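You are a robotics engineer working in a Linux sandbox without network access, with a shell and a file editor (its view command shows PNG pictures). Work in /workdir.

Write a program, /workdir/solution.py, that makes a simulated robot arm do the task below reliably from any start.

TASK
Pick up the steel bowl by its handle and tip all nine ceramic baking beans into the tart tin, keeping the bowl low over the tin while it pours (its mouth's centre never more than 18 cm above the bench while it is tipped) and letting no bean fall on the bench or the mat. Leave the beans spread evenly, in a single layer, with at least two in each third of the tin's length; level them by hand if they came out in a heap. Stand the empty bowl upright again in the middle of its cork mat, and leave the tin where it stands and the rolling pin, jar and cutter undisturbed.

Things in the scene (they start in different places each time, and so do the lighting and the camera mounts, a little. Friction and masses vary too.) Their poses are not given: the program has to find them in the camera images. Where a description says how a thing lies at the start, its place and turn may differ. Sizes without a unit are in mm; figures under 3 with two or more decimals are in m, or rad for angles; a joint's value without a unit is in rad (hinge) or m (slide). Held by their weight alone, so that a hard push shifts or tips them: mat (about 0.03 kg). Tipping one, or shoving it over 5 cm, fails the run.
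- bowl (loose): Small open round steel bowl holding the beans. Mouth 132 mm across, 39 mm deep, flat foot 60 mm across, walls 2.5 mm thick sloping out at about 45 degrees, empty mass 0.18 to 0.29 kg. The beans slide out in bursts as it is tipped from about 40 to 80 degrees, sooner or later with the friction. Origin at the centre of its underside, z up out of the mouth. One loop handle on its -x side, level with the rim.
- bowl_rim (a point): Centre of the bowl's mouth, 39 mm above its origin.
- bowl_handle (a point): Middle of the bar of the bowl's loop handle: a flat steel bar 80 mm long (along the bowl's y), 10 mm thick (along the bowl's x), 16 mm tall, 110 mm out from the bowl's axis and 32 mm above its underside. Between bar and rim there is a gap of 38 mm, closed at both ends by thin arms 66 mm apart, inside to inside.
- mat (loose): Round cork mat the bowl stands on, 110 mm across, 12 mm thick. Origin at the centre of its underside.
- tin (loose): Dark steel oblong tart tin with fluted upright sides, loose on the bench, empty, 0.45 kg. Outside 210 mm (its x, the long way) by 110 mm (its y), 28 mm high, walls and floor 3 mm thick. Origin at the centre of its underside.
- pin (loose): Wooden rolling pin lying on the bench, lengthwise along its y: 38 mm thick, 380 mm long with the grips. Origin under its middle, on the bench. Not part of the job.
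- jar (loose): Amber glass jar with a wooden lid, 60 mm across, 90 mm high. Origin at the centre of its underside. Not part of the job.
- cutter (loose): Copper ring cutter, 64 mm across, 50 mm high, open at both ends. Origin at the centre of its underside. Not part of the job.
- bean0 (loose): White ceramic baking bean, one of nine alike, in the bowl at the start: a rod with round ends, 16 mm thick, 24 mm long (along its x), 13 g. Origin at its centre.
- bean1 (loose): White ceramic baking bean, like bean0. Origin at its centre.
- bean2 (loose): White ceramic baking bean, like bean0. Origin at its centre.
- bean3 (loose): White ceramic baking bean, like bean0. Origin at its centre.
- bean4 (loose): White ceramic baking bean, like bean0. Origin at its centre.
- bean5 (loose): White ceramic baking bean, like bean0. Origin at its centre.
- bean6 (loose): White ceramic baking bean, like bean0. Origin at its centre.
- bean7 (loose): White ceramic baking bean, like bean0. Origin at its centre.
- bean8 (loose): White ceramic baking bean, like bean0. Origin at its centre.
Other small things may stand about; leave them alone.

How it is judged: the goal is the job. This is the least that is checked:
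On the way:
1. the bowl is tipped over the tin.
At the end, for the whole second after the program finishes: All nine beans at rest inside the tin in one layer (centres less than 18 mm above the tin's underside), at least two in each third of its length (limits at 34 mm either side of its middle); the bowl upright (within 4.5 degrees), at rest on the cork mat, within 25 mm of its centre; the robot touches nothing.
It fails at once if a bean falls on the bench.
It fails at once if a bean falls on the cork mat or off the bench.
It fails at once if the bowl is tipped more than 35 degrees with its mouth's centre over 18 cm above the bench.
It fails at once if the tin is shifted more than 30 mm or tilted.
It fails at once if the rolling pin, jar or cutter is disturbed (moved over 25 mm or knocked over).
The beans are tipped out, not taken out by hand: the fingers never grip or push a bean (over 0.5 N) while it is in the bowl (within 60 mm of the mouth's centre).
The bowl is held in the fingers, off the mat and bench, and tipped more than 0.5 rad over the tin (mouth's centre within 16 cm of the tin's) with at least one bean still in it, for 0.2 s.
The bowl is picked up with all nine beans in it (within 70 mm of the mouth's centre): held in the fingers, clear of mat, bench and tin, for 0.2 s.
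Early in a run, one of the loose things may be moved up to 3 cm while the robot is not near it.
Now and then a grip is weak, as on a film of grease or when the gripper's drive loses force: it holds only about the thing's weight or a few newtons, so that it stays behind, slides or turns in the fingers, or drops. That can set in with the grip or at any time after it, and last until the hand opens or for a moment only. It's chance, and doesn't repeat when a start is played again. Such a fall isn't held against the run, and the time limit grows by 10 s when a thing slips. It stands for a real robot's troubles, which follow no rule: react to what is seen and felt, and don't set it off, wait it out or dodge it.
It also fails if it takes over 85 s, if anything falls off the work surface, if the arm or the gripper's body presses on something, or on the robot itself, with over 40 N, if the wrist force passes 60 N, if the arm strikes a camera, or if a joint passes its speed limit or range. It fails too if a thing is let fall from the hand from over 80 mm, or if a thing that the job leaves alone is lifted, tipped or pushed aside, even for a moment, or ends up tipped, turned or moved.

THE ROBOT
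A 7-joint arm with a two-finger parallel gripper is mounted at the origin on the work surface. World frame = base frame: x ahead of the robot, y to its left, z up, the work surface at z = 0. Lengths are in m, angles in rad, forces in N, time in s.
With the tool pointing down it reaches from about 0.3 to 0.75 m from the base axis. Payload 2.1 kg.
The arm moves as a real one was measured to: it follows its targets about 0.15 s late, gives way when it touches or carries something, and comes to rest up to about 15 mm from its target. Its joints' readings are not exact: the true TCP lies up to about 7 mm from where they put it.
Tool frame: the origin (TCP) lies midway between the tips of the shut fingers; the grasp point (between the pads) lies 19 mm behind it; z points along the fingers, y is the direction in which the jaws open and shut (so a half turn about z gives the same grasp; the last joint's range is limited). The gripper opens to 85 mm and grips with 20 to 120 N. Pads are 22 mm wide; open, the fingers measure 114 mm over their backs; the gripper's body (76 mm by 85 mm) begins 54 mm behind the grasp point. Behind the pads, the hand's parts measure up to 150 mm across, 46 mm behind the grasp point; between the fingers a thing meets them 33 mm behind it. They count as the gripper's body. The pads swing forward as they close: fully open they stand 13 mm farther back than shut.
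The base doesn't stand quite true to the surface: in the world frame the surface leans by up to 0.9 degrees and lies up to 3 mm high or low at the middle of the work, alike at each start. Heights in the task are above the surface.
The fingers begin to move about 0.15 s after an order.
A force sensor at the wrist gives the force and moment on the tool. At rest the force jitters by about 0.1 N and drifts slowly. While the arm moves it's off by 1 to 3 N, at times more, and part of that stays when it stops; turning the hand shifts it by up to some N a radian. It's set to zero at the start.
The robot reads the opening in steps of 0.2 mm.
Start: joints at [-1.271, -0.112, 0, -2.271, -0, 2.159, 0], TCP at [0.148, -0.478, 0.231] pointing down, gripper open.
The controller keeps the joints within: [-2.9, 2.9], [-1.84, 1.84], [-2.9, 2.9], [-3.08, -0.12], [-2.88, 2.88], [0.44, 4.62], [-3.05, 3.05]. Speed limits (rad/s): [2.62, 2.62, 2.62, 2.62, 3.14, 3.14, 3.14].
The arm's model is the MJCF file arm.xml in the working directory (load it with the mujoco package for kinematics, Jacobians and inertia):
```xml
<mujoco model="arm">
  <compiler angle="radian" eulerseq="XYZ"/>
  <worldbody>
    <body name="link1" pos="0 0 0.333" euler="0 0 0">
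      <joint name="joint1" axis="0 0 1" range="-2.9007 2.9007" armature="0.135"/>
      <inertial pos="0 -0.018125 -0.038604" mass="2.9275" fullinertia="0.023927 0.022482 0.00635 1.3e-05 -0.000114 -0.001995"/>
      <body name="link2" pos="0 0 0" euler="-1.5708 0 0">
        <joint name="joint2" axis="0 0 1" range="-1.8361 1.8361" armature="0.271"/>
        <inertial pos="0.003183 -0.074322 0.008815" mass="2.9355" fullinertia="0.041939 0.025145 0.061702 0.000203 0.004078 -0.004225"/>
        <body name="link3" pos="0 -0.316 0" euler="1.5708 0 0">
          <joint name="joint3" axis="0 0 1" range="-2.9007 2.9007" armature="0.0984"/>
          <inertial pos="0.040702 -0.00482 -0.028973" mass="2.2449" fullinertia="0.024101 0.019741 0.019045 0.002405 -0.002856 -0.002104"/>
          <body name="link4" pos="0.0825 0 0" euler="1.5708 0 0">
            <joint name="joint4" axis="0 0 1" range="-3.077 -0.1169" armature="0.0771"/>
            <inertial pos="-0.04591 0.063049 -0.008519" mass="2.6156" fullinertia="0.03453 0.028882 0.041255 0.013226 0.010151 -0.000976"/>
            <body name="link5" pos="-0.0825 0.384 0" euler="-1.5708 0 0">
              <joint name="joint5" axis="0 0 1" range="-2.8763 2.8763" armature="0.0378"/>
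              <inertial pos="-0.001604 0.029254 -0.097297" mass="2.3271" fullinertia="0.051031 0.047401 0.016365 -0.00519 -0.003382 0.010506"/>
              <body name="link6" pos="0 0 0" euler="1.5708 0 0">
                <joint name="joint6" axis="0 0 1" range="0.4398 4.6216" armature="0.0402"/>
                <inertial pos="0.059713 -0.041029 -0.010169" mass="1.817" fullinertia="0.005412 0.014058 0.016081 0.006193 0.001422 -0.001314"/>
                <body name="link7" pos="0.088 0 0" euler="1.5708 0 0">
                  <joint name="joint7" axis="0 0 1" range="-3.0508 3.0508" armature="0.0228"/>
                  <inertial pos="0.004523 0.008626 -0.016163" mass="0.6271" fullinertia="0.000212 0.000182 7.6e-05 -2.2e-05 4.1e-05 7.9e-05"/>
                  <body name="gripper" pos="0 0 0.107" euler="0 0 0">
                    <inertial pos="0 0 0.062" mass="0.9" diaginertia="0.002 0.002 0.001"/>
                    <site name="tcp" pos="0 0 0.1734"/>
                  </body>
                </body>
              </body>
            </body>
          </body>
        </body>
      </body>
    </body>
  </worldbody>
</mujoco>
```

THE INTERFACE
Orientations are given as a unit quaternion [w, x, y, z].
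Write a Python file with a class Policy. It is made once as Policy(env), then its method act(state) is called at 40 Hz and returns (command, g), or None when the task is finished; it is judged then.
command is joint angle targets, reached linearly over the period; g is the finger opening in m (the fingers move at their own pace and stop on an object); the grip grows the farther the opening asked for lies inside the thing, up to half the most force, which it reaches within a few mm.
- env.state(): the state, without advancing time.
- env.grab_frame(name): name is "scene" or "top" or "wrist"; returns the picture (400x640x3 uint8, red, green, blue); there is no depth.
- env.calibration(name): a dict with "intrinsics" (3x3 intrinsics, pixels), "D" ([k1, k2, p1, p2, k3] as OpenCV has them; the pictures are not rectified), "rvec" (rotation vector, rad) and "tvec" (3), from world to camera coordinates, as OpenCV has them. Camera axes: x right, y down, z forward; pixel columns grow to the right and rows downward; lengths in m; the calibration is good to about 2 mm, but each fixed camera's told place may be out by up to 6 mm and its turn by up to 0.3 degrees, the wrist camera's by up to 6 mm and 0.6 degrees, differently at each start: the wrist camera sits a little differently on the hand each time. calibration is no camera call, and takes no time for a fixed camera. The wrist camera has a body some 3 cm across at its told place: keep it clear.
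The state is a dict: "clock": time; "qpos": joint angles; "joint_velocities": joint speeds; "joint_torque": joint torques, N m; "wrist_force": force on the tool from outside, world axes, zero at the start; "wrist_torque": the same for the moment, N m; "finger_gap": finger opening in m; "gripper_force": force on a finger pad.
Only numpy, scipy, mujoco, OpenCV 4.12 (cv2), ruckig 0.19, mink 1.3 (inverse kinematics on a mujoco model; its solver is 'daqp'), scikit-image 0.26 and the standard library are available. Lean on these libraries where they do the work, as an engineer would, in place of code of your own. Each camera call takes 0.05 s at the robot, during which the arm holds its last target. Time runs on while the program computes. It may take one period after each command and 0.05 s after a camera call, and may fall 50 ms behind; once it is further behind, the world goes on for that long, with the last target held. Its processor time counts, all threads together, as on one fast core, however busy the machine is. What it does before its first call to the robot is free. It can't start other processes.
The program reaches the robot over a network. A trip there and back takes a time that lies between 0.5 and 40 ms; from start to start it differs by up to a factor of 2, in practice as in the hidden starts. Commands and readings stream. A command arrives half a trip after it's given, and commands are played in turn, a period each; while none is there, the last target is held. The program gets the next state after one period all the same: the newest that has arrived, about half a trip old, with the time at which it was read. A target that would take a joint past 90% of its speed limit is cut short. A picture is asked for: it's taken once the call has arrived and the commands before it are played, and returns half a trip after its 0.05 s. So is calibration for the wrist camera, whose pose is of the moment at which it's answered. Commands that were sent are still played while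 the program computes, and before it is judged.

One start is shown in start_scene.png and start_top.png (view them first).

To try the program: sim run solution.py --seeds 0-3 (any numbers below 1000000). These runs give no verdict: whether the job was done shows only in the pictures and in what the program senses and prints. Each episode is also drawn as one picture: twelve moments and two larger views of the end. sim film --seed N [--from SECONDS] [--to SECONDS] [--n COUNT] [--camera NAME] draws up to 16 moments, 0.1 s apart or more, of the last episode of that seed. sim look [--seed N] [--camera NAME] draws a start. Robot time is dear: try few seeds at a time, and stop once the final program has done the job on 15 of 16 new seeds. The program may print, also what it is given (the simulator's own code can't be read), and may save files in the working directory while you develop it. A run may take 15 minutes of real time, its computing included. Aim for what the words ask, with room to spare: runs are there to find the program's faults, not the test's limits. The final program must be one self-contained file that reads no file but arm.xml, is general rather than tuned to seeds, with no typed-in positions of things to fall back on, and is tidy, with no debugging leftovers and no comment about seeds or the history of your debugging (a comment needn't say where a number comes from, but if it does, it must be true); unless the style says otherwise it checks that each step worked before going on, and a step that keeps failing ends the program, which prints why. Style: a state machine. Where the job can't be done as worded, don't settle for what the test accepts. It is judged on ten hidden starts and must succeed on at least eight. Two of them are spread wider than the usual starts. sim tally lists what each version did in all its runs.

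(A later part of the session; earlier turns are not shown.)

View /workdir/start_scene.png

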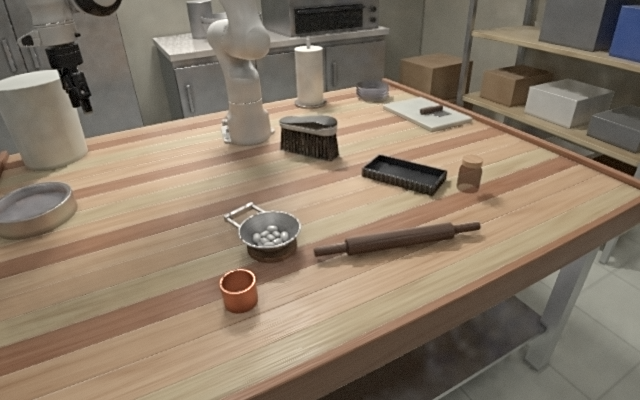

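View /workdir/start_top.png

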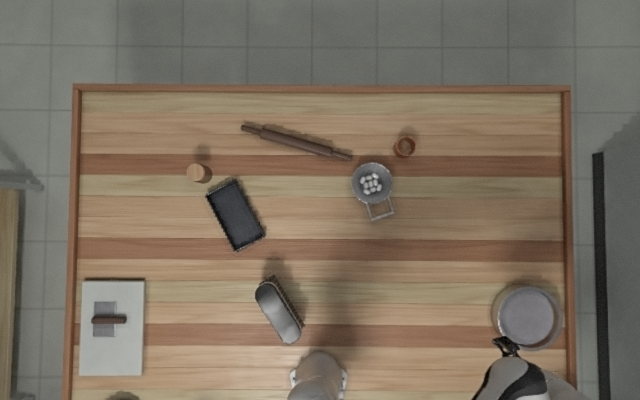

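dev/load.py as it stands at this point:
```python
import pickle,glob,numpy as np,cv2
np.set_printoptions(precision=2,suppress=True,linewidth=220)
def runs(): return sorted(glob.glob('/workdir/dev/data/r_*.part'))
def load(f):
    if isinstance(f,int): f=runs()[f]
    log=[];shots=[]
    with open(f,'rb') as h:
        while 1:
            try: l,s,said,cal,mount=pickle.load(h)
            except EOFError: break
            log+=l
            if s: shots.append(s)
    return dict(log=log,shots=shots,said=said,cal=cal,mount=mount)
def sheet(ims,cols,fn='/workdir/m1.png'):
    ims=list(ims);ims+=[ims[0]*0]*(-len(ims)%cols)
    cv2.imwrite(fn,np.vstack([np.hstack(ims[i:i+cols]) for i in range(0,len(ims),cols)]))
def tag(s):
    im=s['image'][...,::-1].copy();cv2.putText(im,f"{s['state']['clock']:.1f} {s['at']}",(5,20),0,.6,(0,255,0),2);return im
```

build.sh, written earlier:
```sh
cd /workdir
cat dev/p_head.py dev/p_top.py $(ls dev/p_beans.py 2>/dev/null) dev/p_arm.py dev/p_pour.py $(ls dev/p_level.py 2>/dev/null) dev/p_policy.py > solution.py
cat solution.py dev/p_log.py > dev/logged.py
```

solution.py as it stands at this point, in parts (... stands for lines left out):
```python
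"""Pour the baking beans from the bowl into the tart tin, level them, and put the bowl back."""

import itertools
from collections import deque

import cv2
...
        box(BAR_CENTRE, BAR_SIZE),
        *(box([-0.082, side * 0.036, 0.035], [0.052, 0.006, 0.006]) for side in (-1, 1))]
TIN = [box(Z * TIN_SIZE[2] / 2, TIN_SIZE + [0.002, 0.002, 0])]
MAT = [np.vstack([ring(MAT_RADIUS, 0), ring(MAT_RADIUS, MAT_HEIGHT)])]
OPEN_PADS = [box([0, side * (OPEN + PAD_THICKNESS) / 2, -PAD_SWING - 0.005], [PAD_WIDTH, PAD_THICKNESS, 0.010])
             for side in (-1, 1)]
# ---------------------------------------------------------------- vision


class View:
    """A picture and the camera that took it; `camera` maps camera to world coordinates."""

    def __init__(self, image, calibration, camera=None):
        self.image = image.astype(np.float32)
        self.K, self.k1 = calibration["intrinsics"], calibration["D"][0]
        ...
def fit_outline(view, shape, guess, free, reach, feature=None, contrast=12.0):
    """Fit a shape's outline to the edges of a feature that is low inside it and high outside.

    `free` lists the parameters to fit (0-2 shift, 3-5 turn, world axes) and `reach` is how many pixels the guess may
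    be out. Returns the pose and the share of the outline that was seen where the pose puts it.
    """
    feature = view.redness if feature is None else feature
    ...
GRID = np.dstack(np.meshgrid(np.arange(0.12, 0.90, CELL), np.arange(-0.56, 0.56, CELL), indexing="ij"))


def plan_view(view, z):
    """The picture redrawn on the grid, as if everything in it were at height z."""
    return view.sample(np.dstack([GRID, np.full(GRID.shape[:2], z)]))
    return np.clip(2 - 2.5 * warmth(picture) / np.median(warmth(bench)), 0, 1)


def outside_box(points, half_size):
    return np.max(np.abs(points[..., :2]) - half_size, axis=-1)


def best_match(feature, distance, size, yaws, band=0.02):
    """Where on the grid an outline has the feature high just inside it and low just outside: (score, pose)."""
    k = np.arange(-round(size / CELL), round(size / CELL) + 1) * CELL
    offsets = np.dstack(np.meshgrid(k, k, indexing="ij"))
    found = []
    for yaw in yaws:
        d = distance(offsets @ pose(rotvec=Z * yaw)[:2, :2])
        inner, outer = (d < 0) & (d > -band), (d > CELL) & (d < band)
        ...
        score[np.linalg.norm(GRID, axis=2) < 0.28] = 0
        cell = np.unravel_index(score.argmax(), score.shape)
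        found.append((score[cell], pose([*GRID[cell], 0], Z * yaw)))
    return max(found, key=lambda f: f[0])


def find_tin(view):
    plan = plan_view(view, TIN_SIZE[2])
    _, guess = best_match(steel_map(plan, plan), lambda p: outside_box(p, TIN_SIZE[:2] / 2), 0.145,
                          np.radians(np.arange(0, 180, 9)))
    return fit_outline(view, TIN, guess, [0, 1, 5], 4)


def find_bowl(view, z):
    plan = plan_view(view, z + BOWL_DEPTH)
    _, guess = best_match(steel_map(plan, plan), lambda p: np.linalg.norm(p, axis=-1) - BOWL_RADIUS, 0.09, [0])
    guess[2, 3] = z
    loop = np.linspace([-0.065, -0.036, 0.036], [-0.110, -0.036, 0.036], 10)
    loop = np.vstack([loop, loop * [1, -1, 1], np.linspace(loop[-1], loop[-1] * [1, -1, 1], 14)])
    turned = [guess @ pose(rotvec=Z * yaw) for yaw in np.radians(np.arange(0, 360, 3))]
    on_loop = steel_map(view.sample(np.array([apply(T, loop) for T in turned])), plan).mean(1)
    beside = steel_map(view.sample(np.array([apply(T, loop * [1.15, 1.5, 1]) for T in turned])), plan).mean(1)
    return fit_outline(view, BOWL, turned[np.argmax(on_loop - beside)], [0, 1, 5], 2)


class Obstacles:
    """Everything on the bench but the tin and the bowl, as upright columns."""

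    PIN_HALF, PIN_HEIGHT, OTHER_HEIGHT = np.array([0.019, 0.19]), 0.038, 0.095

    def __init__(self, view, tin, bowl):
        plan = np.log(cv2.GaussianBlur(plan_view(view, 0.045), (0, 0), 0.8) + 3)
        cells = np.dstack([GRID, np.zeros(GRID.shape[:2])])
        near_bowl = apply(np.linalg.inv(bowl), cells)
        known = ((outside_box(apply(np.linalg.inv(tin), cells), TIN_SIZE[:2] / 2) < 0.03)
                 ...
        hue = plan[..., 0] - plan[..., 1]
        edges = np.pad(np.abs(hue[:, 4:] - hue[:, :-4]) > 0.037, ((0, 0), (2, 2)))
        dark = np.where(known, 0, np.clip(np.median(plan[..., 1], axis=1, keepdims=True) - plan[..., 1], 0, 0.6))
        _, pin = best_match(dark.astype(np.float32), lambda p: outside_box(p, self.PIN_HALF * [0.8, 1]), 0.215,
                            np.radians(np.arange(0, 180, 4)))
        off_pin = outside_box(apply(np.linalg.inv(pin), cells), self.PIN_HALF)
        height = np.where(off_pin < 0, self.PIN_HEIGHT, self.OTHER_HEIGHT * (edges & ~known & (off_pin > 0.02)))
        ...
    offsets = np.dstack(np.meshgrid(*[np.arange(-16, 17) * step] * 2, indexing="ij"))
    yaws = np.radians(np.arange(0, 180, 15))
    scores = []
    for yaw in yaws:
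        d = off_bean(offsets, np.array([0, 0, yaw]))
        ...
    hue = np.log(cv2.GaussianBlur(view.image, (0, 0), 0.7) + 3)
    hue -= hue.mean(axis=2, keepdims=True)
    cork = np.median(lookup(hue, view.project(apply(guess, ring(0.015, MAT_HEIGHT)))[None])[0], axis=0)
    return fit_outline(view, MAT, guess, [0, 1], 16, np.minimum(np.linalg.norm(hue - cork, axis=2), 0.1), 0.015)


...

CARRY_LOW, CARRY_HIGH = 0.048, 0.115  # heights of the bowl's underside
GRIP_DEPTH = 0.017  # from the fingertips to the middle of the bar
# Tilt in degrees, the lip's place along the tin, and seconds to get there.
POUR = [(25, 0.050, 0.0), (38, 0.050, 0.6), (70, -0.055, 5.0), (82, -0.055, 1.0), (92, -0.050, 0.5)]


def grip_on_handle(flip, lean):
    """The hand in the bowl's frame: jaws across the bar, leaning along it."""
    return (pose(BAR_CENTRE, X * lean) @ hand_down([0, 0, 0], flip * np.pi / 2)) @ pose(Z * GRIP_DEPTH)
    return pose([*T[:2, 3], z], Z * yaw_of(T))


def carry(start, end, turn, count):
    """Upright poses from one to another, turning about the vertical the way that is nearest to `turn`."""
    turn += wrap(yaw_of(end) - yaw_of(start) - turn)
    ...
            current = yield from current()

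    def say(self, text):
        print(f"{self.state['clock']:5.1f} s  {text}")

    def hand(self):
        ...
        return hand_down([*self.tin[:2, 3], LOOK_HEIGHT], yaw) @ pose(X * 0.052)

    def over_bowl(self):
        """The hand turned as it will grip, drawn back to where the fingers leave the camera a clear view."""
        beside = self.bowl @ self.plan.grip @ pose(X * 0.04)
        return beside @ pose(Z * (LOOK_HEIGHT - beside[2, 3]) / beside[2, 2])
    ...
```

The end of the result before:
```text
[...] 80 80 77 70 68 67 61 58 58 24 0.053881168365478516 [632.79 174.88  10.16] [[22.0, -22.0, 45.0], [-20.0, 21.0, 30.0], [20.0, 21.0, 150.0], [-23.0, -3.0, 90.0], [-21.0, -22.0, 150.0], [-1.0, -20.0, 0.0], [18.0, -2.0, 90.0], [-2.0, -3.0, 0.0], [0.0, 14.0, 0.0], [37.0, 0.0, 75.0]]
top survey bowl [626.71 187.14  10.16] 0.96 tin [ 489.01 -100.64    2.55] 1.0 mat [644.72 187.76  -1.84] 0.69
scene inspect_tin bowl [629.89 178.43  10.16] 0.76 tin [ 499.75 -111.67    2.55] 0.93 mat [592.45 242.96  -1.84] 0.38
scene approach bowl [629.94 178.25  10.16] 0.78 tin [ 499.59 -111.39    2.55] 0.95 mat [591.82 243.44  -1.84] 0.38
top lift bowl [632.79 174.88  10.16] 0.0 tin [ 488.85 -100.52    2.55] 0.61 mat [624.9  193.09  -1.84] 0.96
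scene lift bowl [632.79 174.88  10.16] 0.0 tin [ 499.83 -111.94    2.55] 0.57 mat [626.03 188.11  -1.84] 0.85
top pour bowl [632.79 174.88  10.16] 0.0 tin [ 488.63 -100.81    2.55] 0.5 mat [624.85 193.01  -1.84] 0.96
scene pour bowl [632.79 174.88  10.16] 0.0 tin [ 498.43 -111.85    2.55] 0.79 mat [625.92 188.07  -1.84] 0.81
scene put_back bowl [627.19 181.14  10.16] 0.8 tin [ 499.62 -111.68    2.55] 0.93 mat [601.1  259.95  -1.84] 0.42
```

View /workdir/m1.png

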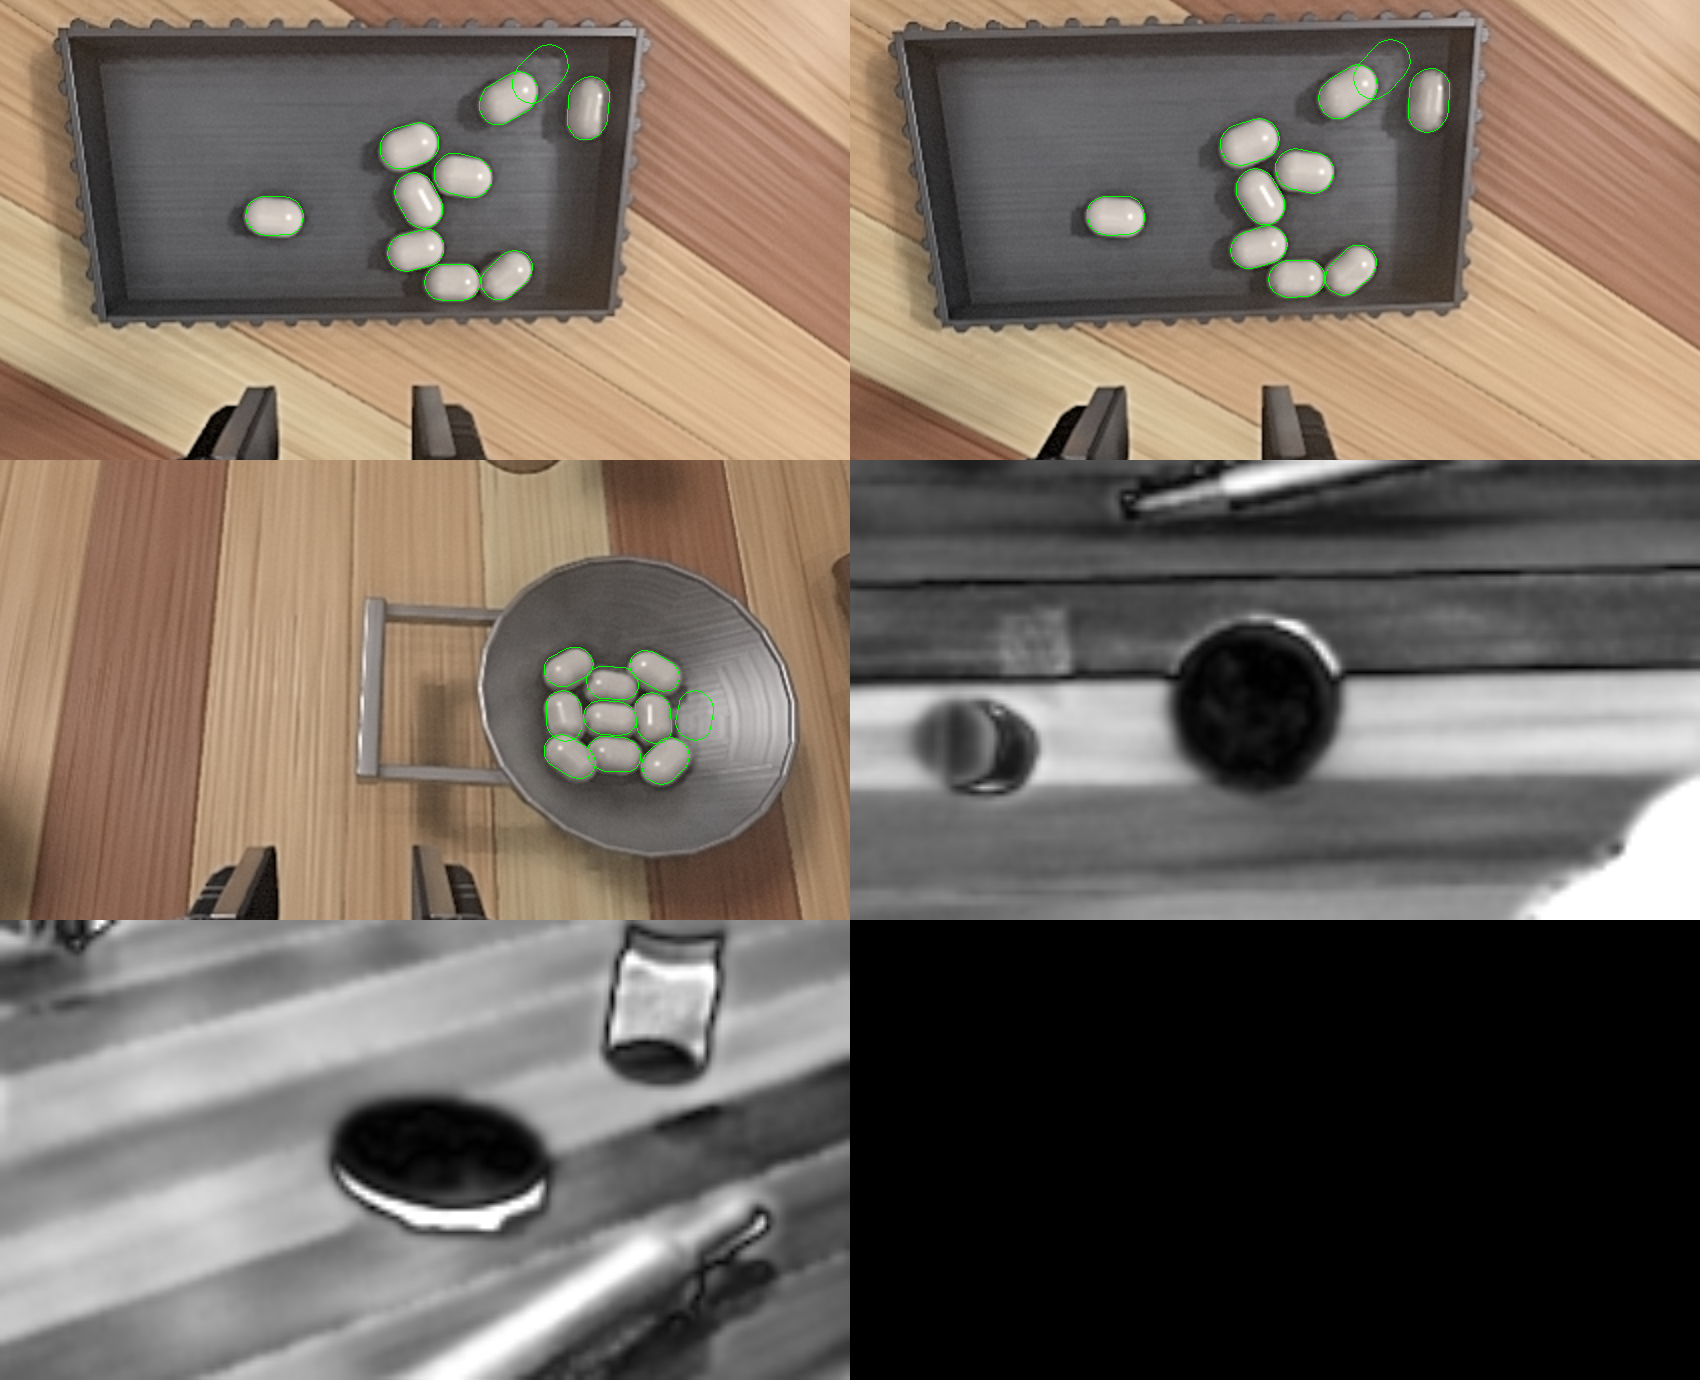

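```bash
cd /workdir; python - <<'E'
s=open('dev/p_head.py').read()
s=s.replace("MAT = [np.vstack([ring(MAT_RADIUS, 0), ring(MAT_RADIUS, MAT_HEIGHT)])]","MAT_TOP = [ring(MAT_RADIUS, MAT_HEIGHT)]")
open('dev/p_head.py','w').write(s)
s=open('dev/p_beans.py').read()
s=s.replace("view, MAT, guess","view, MAT_TOP, guess")
open('dev/p_beans.py','w').write(s)

s=open('dev/p_top.py').read()
a=s.index('def plan_view');b=s.index('def outside_box')
s=s[:a]+'''def grid_at(z):
    return np.dstack([GRID, np.full(GRID.shape[:2], z)])


def steel_map(view, z):
    """On the grid at height z: 1 where the picture is grey, 0 where it is wood, a half where it shows nothing."""
    pixels = view.project(grid_at(z))
    picture, shown = lookup(view.image, pixels), view.shows(pixels)
    warmth = (picture[..., 0] - picture[..., 2]) / (picture[..., 0] + picture[..., 2] + 10)
    return np.where(shown, np.clip(2 - 2.5 * warmth / np.median(warmth[shown]), 0, 1), 0.5).astype(np.float32)


'''+s[b:]
a=s.index('def find_tin');b=s.index('class Obstacles')
s=s[:a]+'''def find_tin(view):
    guess = best_match(steel_map(view, TIN_SIZE[2]), lambda p: outside_box(p, TIN_SIZE[:2] / 2), 0.145, 180, 9)
    return fit_outline(view, TIN, guess, FLAT, 4)


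def find_bowl(view, z):
    """The pose of the bowl, taken to stand upright at height z, good to about a centimetre."""
    def distance(p):
        loop = np.abs(outside_box(p - [-0.05, 0], [0.06, 0.036])) - 0.005
        return np.minimum(np.linalg.norm(p, axis=-1) - BOWL_RADIUS, loop)

    return pose(Z * z) @ best_match(steel_map(view, z + BOWL_DEPTH), distance, 0.14, 360, 5)


'''+s[b:]
s=s.replace('''def best_match(feature, distance, size, yaws, band=0.02):
    """Where on the grid an outline has the feature high just inside it and low just outside: (score, pose)."""
''','''def best_match(feature, distance, size, turn, step, band=0.02):
    """The pose on the grid, within `turn` degrees, at which the feature is high just inside an outline and low outside."""
''').replace("for yaw in yaws:","for yaw in np.radians(np.arange(0, turn, step)):").replace("key=lambda f: f[0])","key=lambda f: f[0])[1]")
s=s.replace("plan_view(view, 0.045)","view.sample(grid_at(0.045))").replace("np.dstack([GRID, np.zeros(GRID.shape[:2])])","grid_at(0)")
s=s.replace("""_, pin = best_match(dark.astype(np.float32), lambda p: outside_box(p, self.PIN_HALF * [0.8, 1]), 0.215,
                            np.radians(np.arange(0, 180, 4)))""","""pin = best_match(dark.astype(np.float32), lambda p: outside_box(p, self.PIN_HALF * [0.8, 1]), 0.215, 180, 4)""")
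open('dev/p_top.py','w').write(s)
s=open('dev/p_head.py').read()
s=s.replace('''vision


class View''','''vision

# What a fit may change: 0 to 2 are shifts along the world's axes, 3 to 5 turns about them.
FLAT, UPRIGHT, FREE = [0, 1, 5], [0, 1, 2, 5], [0, 1, 2, 3, 4, 5]


class View''').replace("""`free` lists the parameters to fit (0-2 shift, 3-5 turn, world axes) and `reach` is how many pixels the guess may
    be out. Returns the pose and the share of the outline that was seen where the pose puts it.""","""`reach` is how many pixels the guess may be out. Returns the pose, and the share of the visible outline that was
    found where the pose puts it.""")
open('dev/p_head.py','w').write(s)

s=open('dev/p_pour.py').read()
a=s.index('# Tilt in degrees');b=s.index('def grip_on_handle')
s=s[:a]+'''# Tilt in degrees, the lip's place along the tin, and seconds from the start. The beans run on some way beyond the lip,
# so it starts near the middle and draws back to the near end while most of them come out.
POUR = np.array([(0, 0.015, 0.0), (40, 0.015, 1.2), (48, 0.010, 2.2), (61, -0.075, 5.0), (72, -0.075, 6.2),
                 (90, -0.070, 7.2)])


'''+s[b:]
a=s.index('def carry(');
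s=s[:a]+'''def plan_carry(obstacles, start, end, grip, bench):
    """Upright poses of the bowl from above one place to above another: low, unless something is in the way."""
    for height in (CARRY_LOW, CARRY_HIGH):
        first, last = raised(start, bench + height), raised(end, bench + height)
        way = [first] + between(first, last, step=0.04, turn=0.25)
        balls = np.vstack([place_balls(BOWL_BALLS, way), place_balls(HAND_BALLS, [T @ grip for T in way])])
        if obstacles.clearance(balls) > 0.008:
            break
    return way


class PourPlan:
    """One way to hold the bowl and to tip it."""

    def __init__(self, flip, lean, end, spout):
        self.grip, self.end, self.spout = grip_on_handle(flip, lean), end, spout
        self.q_grip = None

    def bowl_at(self, tin, time):
        degrees, along = (np.interp(time, POUR[:, 2], POUR[:, k]) for k in (0, 1))
        return pouring(tin @ pose(rotvec=Z * self.end), self.spout, np.radians(degrees), along)

    def cost(self, arm, obstacles, bowl, tin, q):
        """Seconds of motion, plus penalties for coming near things or joint limits and for carrying high."""
        self.q_grip = arm.solve_afresh(bowl @ self.grip)
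        if self.q_grip is None:
            return np.inf
        way = plan_carry(obstacles, bowl, self.bowl_at(tin, 0), self.grip, tin[2, 3])
        pour = [self.bowl_at(tin, time) for time in (0, 0.6, *POUR[1:, 2])]
        hands = [T @ self.grip for T in [bowl] + way[::2] + pour]
        path = arm.solve_path(hands, self.q_grip, tolerance=4e-3)
        if path is None:
            return np.inf
        balls = place_balls(HAND_BALLS, hands)
        from_base = np.min(np.linalg.norm(balls[:, :2], axis=1) - balls[:, 3]) - 0.14
        room = min(obstacles.clearance(balls), from_base, np.min(balls[1:, 2] - balls[1:, 3]) + 0.04)
        spare = np.minimum(path - JOINT_LOW, JOINT_HIGH - path).min()
        seconds = np.max(np.abs(np.diff(np.vstack([q, path]), axis=0)) / JOINT_SPEED, axis=1).sum()
        high = way[0][2, 3] > tin[2, 3] + CARRY_LOW + 0.01
        return seconds + 150 * max(0, 0.04 - room) + 8 * max(0, 0.3 - spare) + 1.5 * high


def plan_pour(arm, obstacles, bowl, tin, q):
    # The hand leans away from the spout, so that it passes through upright during the pour.
    styles = np.radians([(30, 90), (30, 60), (10, 75), (0, 55), (0, 20)])
    plans = [PourPlan(flip, side * lean, end, side * spout)
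             for flip in (1, -1) for side in (1, -1) for end in (0, np.pi) for lean, spout in styles]
    plans = [p for p in plans if abs(wrap(yaw_of(p.bowl_at(tin, 0)) - yaw_of(bowl))) < np.radians(150)]
    costs = [p.cost(arm, obstacles, bowl, tin, q) for p in plans]
    return plans[np.argmin(costs)] if np.isfinite(min(costs)) else None

'''
s=s.replace("np.min(balls[1:, 2] - balls[1:, 3]) + 0.04)","np.min(balls[:, 2] - balls[:, 3]) + 0.04)").replace("from_base, np.min(balls[:, 2] - balls[:, 3]) + 0.04)","from_base)")
open('dev/p_pour.py','w').write(s)
E
cat > dev/p_level.py <<'E'

# ---------------------------------------------------------------- levelling

EDGE_MARGIN = 0.004  # a bean this near the limit between two thirds counts for neither


def thirds_of(beans):
    """For each bean 0, 1 or 2, or -1 if it lies too near a limit to be sure."""
    return np.where(np.abs(np.abs(beans[:, 0]) - THIRD) < EDGE_MARGIN, -1, np.digitize(beans[:, 0], [-THIRD, THIRD]))


def counts_of(beans):
    return np.array([np.sum(thirds_of(beans) == k) for k in range(3)])


def heaped(beans):
    """Which beans overlap others, seen from above, more than they could if they all lay on the floor."""
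    axes = bean_axes(beans)
    apart = np.linalg.norm(axes[:, None, :, None] - axes[None, :, None, :], axis=-1).min(axis=(2, 3))
    np.fill_diagonal(apart, np.inf)
    return (apart.min(axis=1) < 0.013) | ((apart < 0.0147).sum(axis=1) >= 2)


def finger_room(grasps, beans):
    """For grasps (x, y, bearing of the jaws, opening): the fingers' clearances from the walls and from the beans."""
    centre, half = grasps[:, :2], grasps[:, 3] / 2
    jaw = np.c_[np.cos(grasps[:, 2]), np.sin(grasps[:, 2])]
    pad = jaw[:, ::-1] * [-1, 1]
    extent = np.abs(jaw) * (half + FINGER_THICKNESS)[:, None] + np.abs(pad) * PAD_WIDTH / 2
    offsets = bean_axes(beans).reshape(1, -1, 2) - centre[:, None]
    beyond_jaw = np.abs((offsets * jaw[:, None]).sum(-1)) - (half + PAD_THICKNESS + 0.001)[:, None]
    beyond_pad = np.abs((offsets * pad[:, None]).sum(-1)) - PAD_WIDTH / 2
    apart = np.hypot(np.maximum(beyond_jaw, 0), np.maximum(beyond_pad, 0)) - BEAN_RADIUS
    return np.min(TIN_INSIDE - np.abs(centre) - extent, axis=1), apart.min(axis=1, initial=1.0)


def grasps_on(bean):
    """Ways to straddle a bean, and how safely each holds it (a length, to set against the clearances)."""
    bearing, play, aside = np.array(list(itertools.product(
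        np.radians(np.arange(0, 180, 15)), (0.002, 0.0035, 0.005), (-0.006, -0.003, 0, 0.003, 0.006)))).T
    lengthwise = np.abs(np.cos(bearing - bean[2]))
    opening = 2 * (BEAN_RADIUS + BEAN_HALF_AXIS * lengthwise + play)
    grasps = np.c_[bean[0] - aside * np.sin(bearing), bean[1] + aside * np.cos(bearing), bearing, opening]
    return grasps, play, 0.2 * np.abs(aside) + 0.0015 * lengthwise


def free_place(grasp, bean, others, third):
    """The grasp moved so that its bean lies in a third of the tin, as far as can be from walls and other beans."""
    span = (-0.016, 0.016) if third == 1 else np.array([0.052, 0.085]) * (third - 1)
    spots = np.array(list(itertools.product(np.linspace(*span, 9), np.linspace(-0.032, 0.032, 17))))
    places = np.c_[spots + grasp[:2] - bean[:2], np.tile(grasp[2:], (len(spots), 1))]
    from_walls, from_beans = finger_room(places, others)
    merit = np.minimum(from_beans, 2 * from_walls) - 0.1 * np.abs(spots[:, 0] - np.mean(span))
    return places[np.argmax(merit - (from_walls < 0.004))]


def plan_levelling(beans, failed, is_clear):
    """The next bean to move, as (grasp, place, clearance) in the tin's frame, or None.

    `failed` lists grasps that did not work, and `is_clear` tells whether the hand keeps off things outside the tin.
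    """
    thirds, counts, heap = thirds_of(beans), counts_of(beans), heaped(beans)
    needy = np.argmin(counts)
    movable = heap if heap.any() else (thirds < 0) | (counts[thirds] > counts[needy] + 1)
    options = []
    for k in np.flatnonzero(movable):
        others = np.delete(beans, k, axis=0)
        grasps, play, awkward = grasps_on(beans[k])
        from_walls, from_beans = finger_room(grasps, others)
        room = np.minimum(play, np.minimum(from_walls, from_beans))
        merit = room - awkward - (from_walls < 0.002) - 0.005 * abs(beans[k, 0] - (needy - 1) * 2 * THIRD)
        merit += 0.001 * counts[thirds[k]] * (thirds[k] >= 0) + 0.005 * (thirds[k] < 0) - 0.002 * k * heap.any()
        for bad in failed:
            near = np.linalg.norm(grasps[:, :2] - bad[:2], axis=1) < 0.012
            merit -= 0.004 * near * (1 + (np.abs(wrap(grasps[:, 2] - bad[2], np.pi)) < 0.5))
        options += [(merit[i], k, grasps[i], room[i]) for i in np.argsort(-merit)[:40] if merit[i] > -0.5]
    for _, k, grasp, room in sorted(options, key=lambda o: -o[0]):
        others = np.delete(beans, k, axis=0)
        place = free_place(grasp, beans[k], others, np.argmin(counts_of(others)) if heap.any() else needy)
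        if is_clear(grasp) and is_clear(place):
            return grasp, place, room
    return None

E
cat > dev/p_policy.py <<'E'

# ---------------------------------------------------------------- the state machine

LOOK_HEIGHT = 0.125  # of the fingertips, when the hand looks or travels
HANDLE_GAP = 0.034  # leaves the inner finger as far from the bar as from the rim
BAR_HELD = (0.0065, 0.012)  # finger gaps that mean the bar lies flat between the pads
FORCE_LIMIT = 25.0
TIME_LIMIT, BEAN_MOVE_TIME = 85.0, 10.0
ATTEMPTS = 4


class GiveUp(Exception):
    """The job cannot go on."""


class Slipped(Exception):
    """The bowl is no longer held as it was."""


class Policy:
    """Each state is a generator that yields once per control period and returns the next state.

    survey > inspect_tin > approach > grip > lift > carry > pour > bring_back > set_down > check_bowl > inspect_beans,
    which alternates with move_bean until the beans lie evenly. A slip leads through let_go and search back to approach.
    """

    def __init__(self, env):
        self.env = env
        self.arm = Arm()
        self.opening = OPEN
        self.speed = self.acceleration = np.zeros(7)
        self.failures = Counter()
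        self.failed_grasps = []
        self.holding = self.poured = self.beans_in_bowl = False
        self.mat = None
        self.steps = self.run()

    def act(self, state):
        self.state = state
        if not next(self.steps, False):
            return None
        return self.arm.command(self.reference, self.speed, self.acceleration, self.state["qpos"]), self.opening

    def run(self):
        self.reference = self.state["qpos"].copy()
        self.calibrations = {name: self.env.calibration(name) for name in ("top", "scene", "wrist")}
        self.mount = np.linalg.inv(self.hand()) @ camera_pose(self.calibrations["wrist"])
        current = self.survey
        try:
            while current is not None:
                self.say(current.__name__)
                try:
                    current = yield from current()
                except Slipped as slip:
                    self.holding = False
                    current = self.retry(self.let_go, f"the bowl slipped: {slip}")
        except GiveUp as reason:
            self.say(f"giving up: {reason}")

    def retry(self, state, reason):
        self.failures[state.__name__] += 1
        if self.failures[state.__name__] >= ATTEMPTS:
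            raise GiveUp(f"{reason}, after {ATTEMPTS} attempts")
        self.say(reason)
        return state

    def say(self, text):
        print(f"{self.state['clock']:5.1f} s  {text}")

    # ---- sensing

    def hand(self):
        return self.arm.hand(self.state["qpos"])

    def look(self, name):
        image = self.env.grab_frame(name)
        self.state = self.env.state()
        if name != "wrist":
            return View(image, self.calibrations[name])
        view = View(image, self.calibrations[name], self.hand() @ self.mount)
        view.hide(fingers(self.state["finger_gap"]), self.hand())
        return view

    def touch(self, newtons):
        """A test for the hand being pushed up, compared with now."""
        before = self.state["wrist_force"][2]
        return lambda: self.state["wrist_force"][2] - before > newtons

    def see_bowl(self, guess, free, reach):
        view = self.look("wrist")
        view.hide(TIN, self.tin)
        return fit_outline(view, BOWL, guess, free, reach)

    def held_bowl(self):
        return self.hand() @ np.linalg.inv(self.grip_now)

    def check_hold(self):
        """Measure how the bowl lies in the hand; returns how far its rim has moved from where it was thought to be."""
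        view = self.look("wrist")
        expected = self.held_bowl()
        seen, share = fit_outline(view, BOWL, expected, FREE, 12)
        moved = np.linalg.norm(apply(seen, BOWL[0]) - apply(expected, BOWL[0]), axis=1).max()
        self.say(f"hold {share:.2f} {moved*1000:.1f}") #DBG
        if share < 0.6 or moved < 0.004:
            return 0.0
        self.grip_now = np.linalg.inv(seen) @ self.hand()
        return moved

    def follow_tin(self):
        """Allow for any move that the scene camera has seen the tin make since the hand looked at it."""
        seen, share = fit_outline(self.look("scene"), TIN, self.tin_in_scene, FLAT, 18)
        shift, turn = seen[:3, 3] - self.tin_in_scene[:3, 3], wrap(yaw_of(seen) - yaw_of(self.tin_in_scene))
        self.say(f"tin {share:.2f} {shift*1000} {turn:.3f}") #DBG
        if share > 0.4 and (np.linalg.norm(shift) > 0.004 or abs(turn) > 0.06):
            self.say(f"the tin has moved {1000 * np.linalg.norm(shift):.0f} mm")
            self.tin, self.tin_in_scene = pose(shift) @ self.tin @ pose(rotvec=Z * turn), seen

    def follow_mat(self):
        guess = pose(self.mat[:3, 3] - self.scene_error)
        seen, share = find_mat(self.look("scene"), guess)
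        self.say(f"mat {share:.2f} {(seen[:3,3]-guess[:3,3])*1000}") #DBG
        if share > 0.55:
            self.mat[:3, 3] = seen[:3, 3] + self.scene_error

    # ---- moving

    def tick(self):
        yield True
        if self.holding and not BAR_HELD[0] < self.state["finger_gap"] < BAR_HELD[1]:
            raise Slipped(f"the fingers are {1000 * self.state['finger_gap']:.0f} mm apart")

    def wait(self, seconds, until=lambda: False):
        for _ in range(round(seconds / DT)):
            yield from self.tick()
            if until():
                return True
        return False

    def settle(self, tolerance=0.004, seconds=0.9):
        goal = self.arm.hand(self.reference)[:3, 3]
        yield from self.wait(seconds, lambda: np.linalg.norm(self.hand()[:3, 3] - goal) < tolerance
                             and np.abs(self.state["joint_velocities"]).max() < 0.03)

    def play(self, samples, until=lambda: False):
        """Run a motion; returns False if it was cut short by `until`."""
        allowed = max(FORCE_LIMIT, np.linalg.norm(self.state["wrist_force"]) + 10)
        try:
            for self.reference, self.speed, self.acceleration in samples:
                yield from self.tick()
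                if until():
                    self.reference = self.state["qpos"].copy()
                    return False
                if np.linalg.norm(self.state["wrist_force"]) > allowed:
                    raise GiveUp("the hand ran into something")
        finally:
            self.speed = self.acceleration = np.zeros(7)
        return True

    def follow(self, targets, durations, until=lambda: False):
        path = self.arm.solve_path(targets, self.reference)
        if path is None:
            raise GiveUp("the arm cannot reach where it has to go")
        return (yield from self.play(timed(path, durations), until))

    def move(self, *targets, speed=0.25, until=lambda: False):
        """Move the hand in straight lines through the targets."""
        poses = [self.arm.hand(self.reference)]
        for target in targets:
            poses += between(poses[-1], target)
        lengths = np.linalg.norm(np.diff([T[:3, 3] for T in poses], axis=0), axis=1)
        return (yield from self.follow(poses[1:], lengths / speed, until))

    def travel(self, target, near=None):
        """Take the empty hand to a target at look height or above, over the top of everything."""
        goal = self.arm.solve_afresh(target) if near is None else self.arm.solve(target, near)
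        if goal is None:
            raise GiveUp("the arm cannot reach a place to look from")
        here = self.arm.hand(self.reference)
        if here[2, 3] < LOOK_HEIGHT - 0.015:
            yield from self.move(pose(Z * (LOOK_HEIGHT - here[2, 3])) @ here)
        yield from self.play(timed(np.linspace(self.reference, goal, 14), 0.02, ramp=0.5))
        yield from self.settle()

    def looking_at(self, T, height):
        """The hand pointing down with the camera above T, and the picture's long side along T's x."""
        bearing = np.arctan2(T[1, 3], T[0, 3])
        yaw = bearing + wrap(yaw_of(T) + np.pi / 2 - bearing, np.pi)
        return hand_down([*T[:2, 3], height], yaw) @ pose(X * 0.052)

    def beside_bowl(self):
        """The hand turned as it will grip, drawn back to where the fingers leave the camera a clear view."""
        beside = self.bowl @ self.plan.grip @ pose(X * 0.04)
        return beside @ pose(Z * (LOOK_HEIGHT - beside[2, 3]) / beside[2, 2])

    def over_bean(self, grasp, height):
        """The hand at a grasp in the tin, fingertips at a height above its floor."""
        place = apply(self.tin, [*grasp[:2], TIN_WALL + height])
        bearing = np.arctan2(place[1], place[0])
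        handy = bearing + wrap(yaw_of(self.looking_at(self.tin, 0)) - bearing) / 2
        return hand_down(place, handy + wrap(yaw_of(self.tin) + grasp[2] + np.pi / 2 - handy, np.pi))

    # ---- states

    def survey(self):
        """Find everything roughly, from the top camera."""
        yield from self.tick()
        view = self.look("top")
        self.tin, tin_share = find_tin(view)
        self.bowl, bowl_share = fit_outline(view, BOWL, find_bowl(view, MAT_HEIGHT), FLAT, 2)
        if tin_share < 0.6 or bowl_share < 0.5:
            yield from self.wait(0.5)
            return self.retry(self.survey, "the top camera does not show both the tin and the bowl")
        self.obstacles = Obstacles(view, self.tin, self.bowl)
        return self.inspect_tin

    def inspect_tin(self):
        """Find the wrist camera's true place on the hand from the open pads, then measure the tin with it."""
        yield from self.travel(self.looking_at(self.tin, LOOK_HEIGHT))
        view = self.look("wrist")
        on_hand = View(view.image, self.calibrations["wrist"], self.mount)
        pads, pads_share = fit_outline(on_hand, OPEN_PADS, np.eye(4), [0, 1, 2], 20)
        if pads_share < 0.4 or np.linalg.norm(pads[:3, 3]) > 0.012:
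            self.tin = self.tin @ pose(Y * 0.015)
            return self.retry(self.inspect_tin, "the pads do not stand out in the wrist picture")
        self.mount = np.linalg.inv(pads) @ self.mount
        view.camera = self.hand() @ self.mount
        self.tin, share = fit_outline(view, TIN, self.tin, UPRIGHT, 56)
        self.say(f"{pads[:3,3]*1000} {pads_share:.2f} {self.tin[:3,3]*1000} {share:.2f}") #DBG
        if share < 0.7:
            return self.retry(self.inspect_tin, "the tin is not where the top camera saw it")
        self.tin_in_scene, _ = fit_outline(self.look("scene"), TIN, self.tin, FLAT, 14)
        return self.approach

    def approach(self):
        """Choose how to hold and tip the bowl, and bring the open fingers to just above its handle."""
        self.opening = HANDLE_GAP
        self.plan = plan_pour(self.arm, self.obstacles, self.bowl, self.tin, self.reference)
        if self.plan is None:
            raise GiveUp("there is no way to pour that the arm can reach")
        self.say(f"plan {np.degrees([self.plan.end,self.plan.spout])} {self.plan.grip[:3,0]}") #DBG
        free = UPRIGHT if tilt_of(self.bowl) < 0.05 else FREE
        yield from self.travel(self.beside_bowl(), self.plan.q_grip)
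        bowl, share = self.see_bowl(self.bowl, free, 56)
        self.say(f"{bowl[:3,3]*1000} {share:.2f}") #DBG
        if share < 0.65:
            return self.retry(self.search, "the bowl is not where it was thought to be")
        if self.mat is None:
            self.mat = raised(bowl, bowl[2, 3] - MAT_HEIGHT)
            self.scene_error = bowl[:3, 3] - fit_outline(self.look("scene"), BOWL, bowl, FLAT, 14)[0][:3, 3]
        yield from self.move(bowl @ self.plan.grip @ pose(-Z * 0.045))
        yield from self.settle()
        self.bowl, share = self.see_bowl(bowl, free, 8)
        self.say(f"{self.bowl[:3,3]*1000} {share:.2f}") #DBG
        if share < 0.6:
            self.bowl = bowl
            return self.retry(self.search, "the handle is not under the fingers")
        return self.grip

    def grip(self):
        if not (yield from self.move(self.bowl @ self.plan.grip, speed=0.07, until=self.touch(4))):
            return self.retry(self.release, "the fingers touched something on the way to the handle")
        yield from self.settle(0.002, 0.5)
        self.opening = 0.0
        yield from self.wait(0.8, lambda: self.state["gripper_force"] > 50)
        yield from self.wait(0.1)
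        if self.state["gripper_force"] < 40 or not BAR_HELD[0] < self.state["finger_gap"] < BAR_HELD[1]:
            return self.retry(self.release, "the fingers have no firm hold of the handle")
        self.grip_now, self.holding = self.plan.grip, True
        return self.lift

    def lift(self):
        """Lift the bowl, and see that it came along without sliding or turning."""
        clear = pose(Z * 0.02) @ self.bowl
        level = raised(self.bowl, max(clear[2, 3], self.tin[2, 3] + CARRY_LOW))
        yield from self.move(clear @ self.grip_now, level @ self.grip_now, speed=0.08)
        yield from self.wait(0.2)
        if self.check_hold() > 0.006:
            raise Slipped("it moved in the fingers as it was lifted")
        self.follow_tin()
        return self.bring_back if self.poured else self.carry

    def carry_to(self, end):
        way = plan_carry(self.obstacles, self.held_bowl(), end, self.grip_now, self.tin[2, 3])
        yield from self.move(*(T @ self.grip_now for T in way), speed=0.22)
        yield from self.wait(0.15)
        self.check_hold()

    def carry(self):
        yield from self.carry_to(self.plan.bowl_at(self.tin, 0))
        self.follow_tin()
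        self.follow_mat()
        yield from self.move(self.plan.bowl_at(self.tin, 0) @ self.grip_now, speed=0.12)
        return self.pour

    def pour(self):
        """Tip the bowl in stages, with a look at the hold between them, and right it again."""
        stages = POUR[[0, 1, 3, -1], 2]
        for start, end in zip(stages, stages[1:]):
            times = np.linspace(start, end, round((end - start) / 0.15) + 1)
            yield from self.follow([self.plan.bowl_at(self.tin, t) @ self.grip_now for t in times[1:]], np.diff(times))
            self.check_hold()
        yield from self.wait(0.4)
        self.poured = True
        times = np.interp(np.linspace(POUR[-1, 0], 0, 14)[1:], POUR[:, 0], POUR[:, 2])
        yield from self.follow([pose(Z * 0.005) @ self.plan.bowl_at(self.tin, t) @ self.grip_now for t in times], 0.09)
        self.check_hold()
        return self.bring_back

    def bring_back(self):
        self.follow_mat()
        yield from self.carry_to(self.mat)
        return self.set_down

    def set_down(self):
        """Lower the bowl until the mat takes its weight."""
        yield from self.move(pose(Z * (MAT_HEIGHT + 0.008)) @ self.mat @ self.grip_now, speed=0.12)
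        yield from self.wait(0.15)
        self.holding = False
        yield from self.move(pose(Z * (MAT_HEIGHT - 0.008)) @ self.mat @ self.grip_now, speed=0.02,
                             until=self.touch(1.8))
        self.bowl = raised(self.held_bowl(), self.mat[2, 3] + MAT_HEIGHT)
        yield from self.withdraw()
        return self.check_bowl

    def withdraw(self):
        self.opening = HANDLE_GAP
        yield from self.wait(0.7, lambda: self.state["finger_gap"] > HANDLE_GAP - 0.004)
        back = self.arm.hand(self.reference) @ pose(-Z * 0.045)
        yield from self.move(back, pose(Z * max(0, LOOK_HEIGHT - back[2, 3])) @ back, speed=0.2)

    def check_bowl(self):
        yield from self.settle(0.008)
        view = self.look("wrist")
        bowl, share = fit_outline(view, BOWL, self.bowl, FREE, 20)
        off_centre = np.linalg.norm(bowl[:2, 3] - self.mat[:2, 3])
        self.say(f"the bowl stands {1000 * off_centre:.0f} mm off the mat's centre, tilted {np.degrees(tilt_of(bowl)):.0f} deg")
        if share < 0.6 or off_centre > 0.015 or tilt_of(bowl) > 0.09:
            return self.retry(self.search, "the bowl does not stand properly on the mat")
        self.bowl = raised(bowl, bowl[2, 3])
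        self.beans_in_bowl = len(find_beans(view, self.bowl)) > 0
        return self.inspect_beans

    def let_go(self):
        """Set the bowl down where it is if it still hangs in the fingers."""
        self.bowl = self.held_bowl()
        self.reference = self.state["qpos"].copy()
        if self.state["finger_gap"] > BAR_HELD[0]:
            drop = apply(self.bowl, BAR_CENTRE)[2] - BAR_CENTRE[2] - self.tin[2, 3]
            yield from self.move(pose(-Z * drop) @ self.hand(), speed=0.05, until=self.touch(5))
        return self.release

    def release(self):
        yield from self.withdraw()
        return self.search

    def search(self):
        """Look for the bowl from higher up, around where it was last."""
        self.opening = HANDLE_GAP
        yield from self.travel(self.looking_at(self.bowl, LOOK_HEIGHT + 0.08))
        view = self.look("wrist")
        self.follow_tin()
        view.hide(TIN, self.tin)
        bowl, _ = fit_outline(view, BOWL, find_bowl(view, self.tin[2, 3] + 0.006), UPRIGHT, 10)
        bowl, share = fit_outline(view, BOWL, bowl, FREE, 4)
        self.say(f"{bowl[:3,3]*1000} {np.degrees(tilt_of(bowl)):.1f} {share:.2f}") #DBG
        if share < 0.6:
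            self.bowl = pose([*bowl[:2, 3], 0], Z * (yaw_of(self.bowl) + np.pi / 2))
            return self.retry(self.search, "the bowl is not to be seen")
        self.bowl = bowl if tilt_of(bowl) > 0.07 else raised(bowl, bowl[2, 3])
        on_mat = self.poured and np.linalg.norm(bowl[:2, 3] - self.mat[:2, 3]) < 0.015 and tilt_of(bowl) < 0.07
        return self.inspect_beans if on_mat else self.approach

    def inspect_beans(self):
        """Count the beans in each third, and decide whether one should be moved."""
        shifted = self.tin @ pose(X * 0.04 * (0, 1, -1, 0)[self.failures["inspect_beans"]])
        target = self.looking_at(shifted, LOOK_HEIGHT)
        if np.linalg.norm(self.hand()[:2, 3] - self.tin[:2, 3]) < 0.12 and self.hand()[2, 3] < 0.06:
            here = self.arm.hand(self.reference)
            yield from self.move(pose(Z * 0.04) @ here, target)
            yield from self.settle()
        else:
            yield from self.travel(target)
        view = self.look("wrist")
        tin, share = fit_outline(view, TIN, self.tin, UPRIGHT, 30)
        if share < 0.7:
            return self.retry(self.inspect_beans, "the tin is not to be seen")
        self.tin, beans = tin, find_beans(view, tin)
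        if len(beans) < BEANS and self.beans_in_bowl:
            self.poured = False
            return self.retry(self.approach, "there are still beans in the bowl")
        if len(beans) != BEANS and not heaped(beans).any():
            return self.retry(self.inspect_beans, f"{len(beans)} beans are to be seen in the tin")
        counts, heap = counts_of(beans), heaped(beans).any()
        self.say(f"beans per third: {counts}" + (", in a heap" if heap else ""))
        self.say(f"{np.sort(beans[:,0]*1000).round()}") #DBG
        enough = counts.min() >= 2 and not heap
        self.next_move = plan_levelling(beans, self.failed_grasps, lambda grasp: self.obstacles.clearance(
            place_balls(HAND_BALLS, [self.over_bean(grasp, 0)])) > 0.008)
        time_left = TIME_LIMIT - self.state["clock"] > BEAN_MOVE_TIME
        if enough and (counts.min() == 3 or self.next_move is None or self.next_move[2] < 0.003 or not time_left):
            self.say("done")
            return None
        if self.next_move is None or not time_left:
            raise GiveUp("the beans are not level, and " + ("none can be reached" if time_left else "time is up"))
        return self.move_bean

    def move_bean(self):
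        grasp, place, room = self.next_move
        self.say(f"{grasp*[1000,1000,57.3,1000]} {place[:2]*1000} {room*1000:.1f}") #DBG
        self.opening = grasp[3]
        yield from self.move(self.over_bean(grasp, 0.06), self.over_bean(grasp, 0.032))
        yield from self.settle(0.002, 0.6)
        tin, share = fit_outline(self.look("wrist"), TIN, self.tin, UPRIGHT, 8)
        self.say(f"{(tin[:3,3]-self.tin[:3,3])*1000} {share:.2f}") #DBG
        if share > 0.7:
            self.tin = tin
        yield from self.move(self.over_bean(grasp, 0.026), self.over_bean(grasp, 0.002), speed=0.05, until=self.touch(4))
        yield from self.settle(0.002, 0.4)
        self.say(f"{(self.hand()[:3,3]-self.over_bean(grasp,0)[:3,3])*1000} {self.state['wrist_force']}") #DBG
        if self.hand()[2, 3] - self.over_bean(grasp, 0)[2, 3] > 0.008:
            return self.drop_grasp("the fingers did not get down beside the bean")
        self.opening = 0.011
        yield from self.wait(0.5, lambda: self.state["gripper_force"] > 15)
        if self.state["finger_gap"] < 0.013:
            self.opening = grasp[3]
            return self.drop_grasp("the fingers missed the bean")
        yield from self.move(self.over_bean(grasp, 0.022), self.over_bean(place, 0.022), speed=0.16)
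        yield from self.move(self.over_bean(place, 0.003), speed=0.06, until=self.touch(4))
        yield from self.wait(0.1)
        self.say(f"{self.state['finger_gap']*1000:.1f} {self.state['gripper_force']:.0f}") #DBG
        self.opening = grasp[3]
        yield from self.wait(0.3)
        return self.inspect_beans

    def drop_grasp(self, reason):
        self.failed_grasps.append(self.next_move[0])
        self.retry(self.move_bean, reason)
        return self.inspect_beans
E
sed -i 's/from collections import deque/from collections import Counter, deque/' dev/p_head.py
sed -i 's/> solution.py/> dev\/full.py; grep -v "#DBG" dev\/full.py > solution.py/; s/cat solution.py dev\/p_log.py/cat dev\/full.py dev\/p_log.py/' dev/build.sh; sh dev/build.sh
cat > dev/a.py <<'E'
from load import *
import time
exec(open('/workdir/solution.py').read())
D=load(-1);cal=D['cal']['top']
for i in range(8,20):
    v=View(cv2.imread(f'pics/look_{i}.png')[...,::-1].copy(),cal)
    t0=time.time();tin,a=find_tin(v);g=find_bowl(v,.012);bowl,b=fit_outline(v,BOWL,g,FLAT,2);t1=time.time();ob=Obstacles(v,tin,bowl)
    print(i-8,round(a,2),round(b,2),t1-t0,bowl[:2,3],np.degrees([yaw_of(g),yaw_of(bowl)]))
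W=[s for s in D['shots'] if s['name']=='wrist']
for s in (W[1],W[8]):
    v=View(s['image'],D['cal']['wrist'],s['camera']);v.hide(fingers(.034),s['hand']);g=find_bowl(v,.006);T,sh=fit_outline(v,BOWL,g,UPRIGHT,10);print(g[:3,3]*1000,T[:3,3]*1000,sh,find_beans(v,T).shape)
s=W[-1];v=View(s['image'],D['cal']['wrist'],s['camera']);b=find_beans(v,s['tin']);t=time.time();print(counts_of(b),heaped(b),plan_levelling(b,[],lambda g:True),time.time()-t)
for s in D['shots']:
    if s['name']!='wrist' and s['at']=='lift':
        T,sh=find_mat(View(s['image'],D['cal'][s['name']]),pose(-Z*.012)@W[3]['bowl']);print(s['name'],T[:3,3]*1000,sh)
E
python dev/a.py
```

```text
0 1.0 0.98 0.7386109828948975 [ 0.61 -0.25] [-10.    -9.67]
1 1.0 0.96 0.7397856712341309 [0.63 0.19] [ 0.   -1.69]
2 1.0 0.84 0.6912431716918945 [ 0.55 -0.28] [-45.   -48.12]
3 1.0 0.85 0.6759519577026367 [ 0.6 -0.2] [20.  20.9]
4 1.0 0.9 0.70322585105896 [0.63 0.09] [-15.   -16.03]
5 1.0 0.82 0.6387383937835693 [0.59 0.13] [-15.   -17.37]
6 0.97 0.68 0.6815168857574463 [ 0.58 -0.14] [20.   22.76]
7 1.0 0.88 0.6693868637084961 [ 0.53 -0.25] [ 0.   -1.33]
8 1.0 0.92 0.6988708972930908 [ 0.53 -0.22] [-15.   -14.65]
9 1.0 0.94 0.7044334411621094 [ 0.6  -0.16] [-10.   -11.41]
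10 1.0 0.92 0.686894416809082 [0.64 0.23] [-5.   -5.86]
11 1.0 0.9 0.721229076385498 [ 0.63 -0.03] [0.  2.3]
[632. 172.   6.] [632.47 173.39   6.92] 0.9854014598540146 (9, 3)
[632. 176.   6.] [631.52 174.51   9.2 ] 0.9959349593495935 (10, 3)
[0 3 5] [False False False False False False False False False] (array([-0.03, -0.01,  1.57,  0.03]), array([-0.06,  0.  ,  1.57,  0.03]), np.float64(0.005)) 0.015707969665527344
top [624.49 192.55  -1.84] 0.9583333333333334
scene [635.05 180.99  -1.84] 1.0
```

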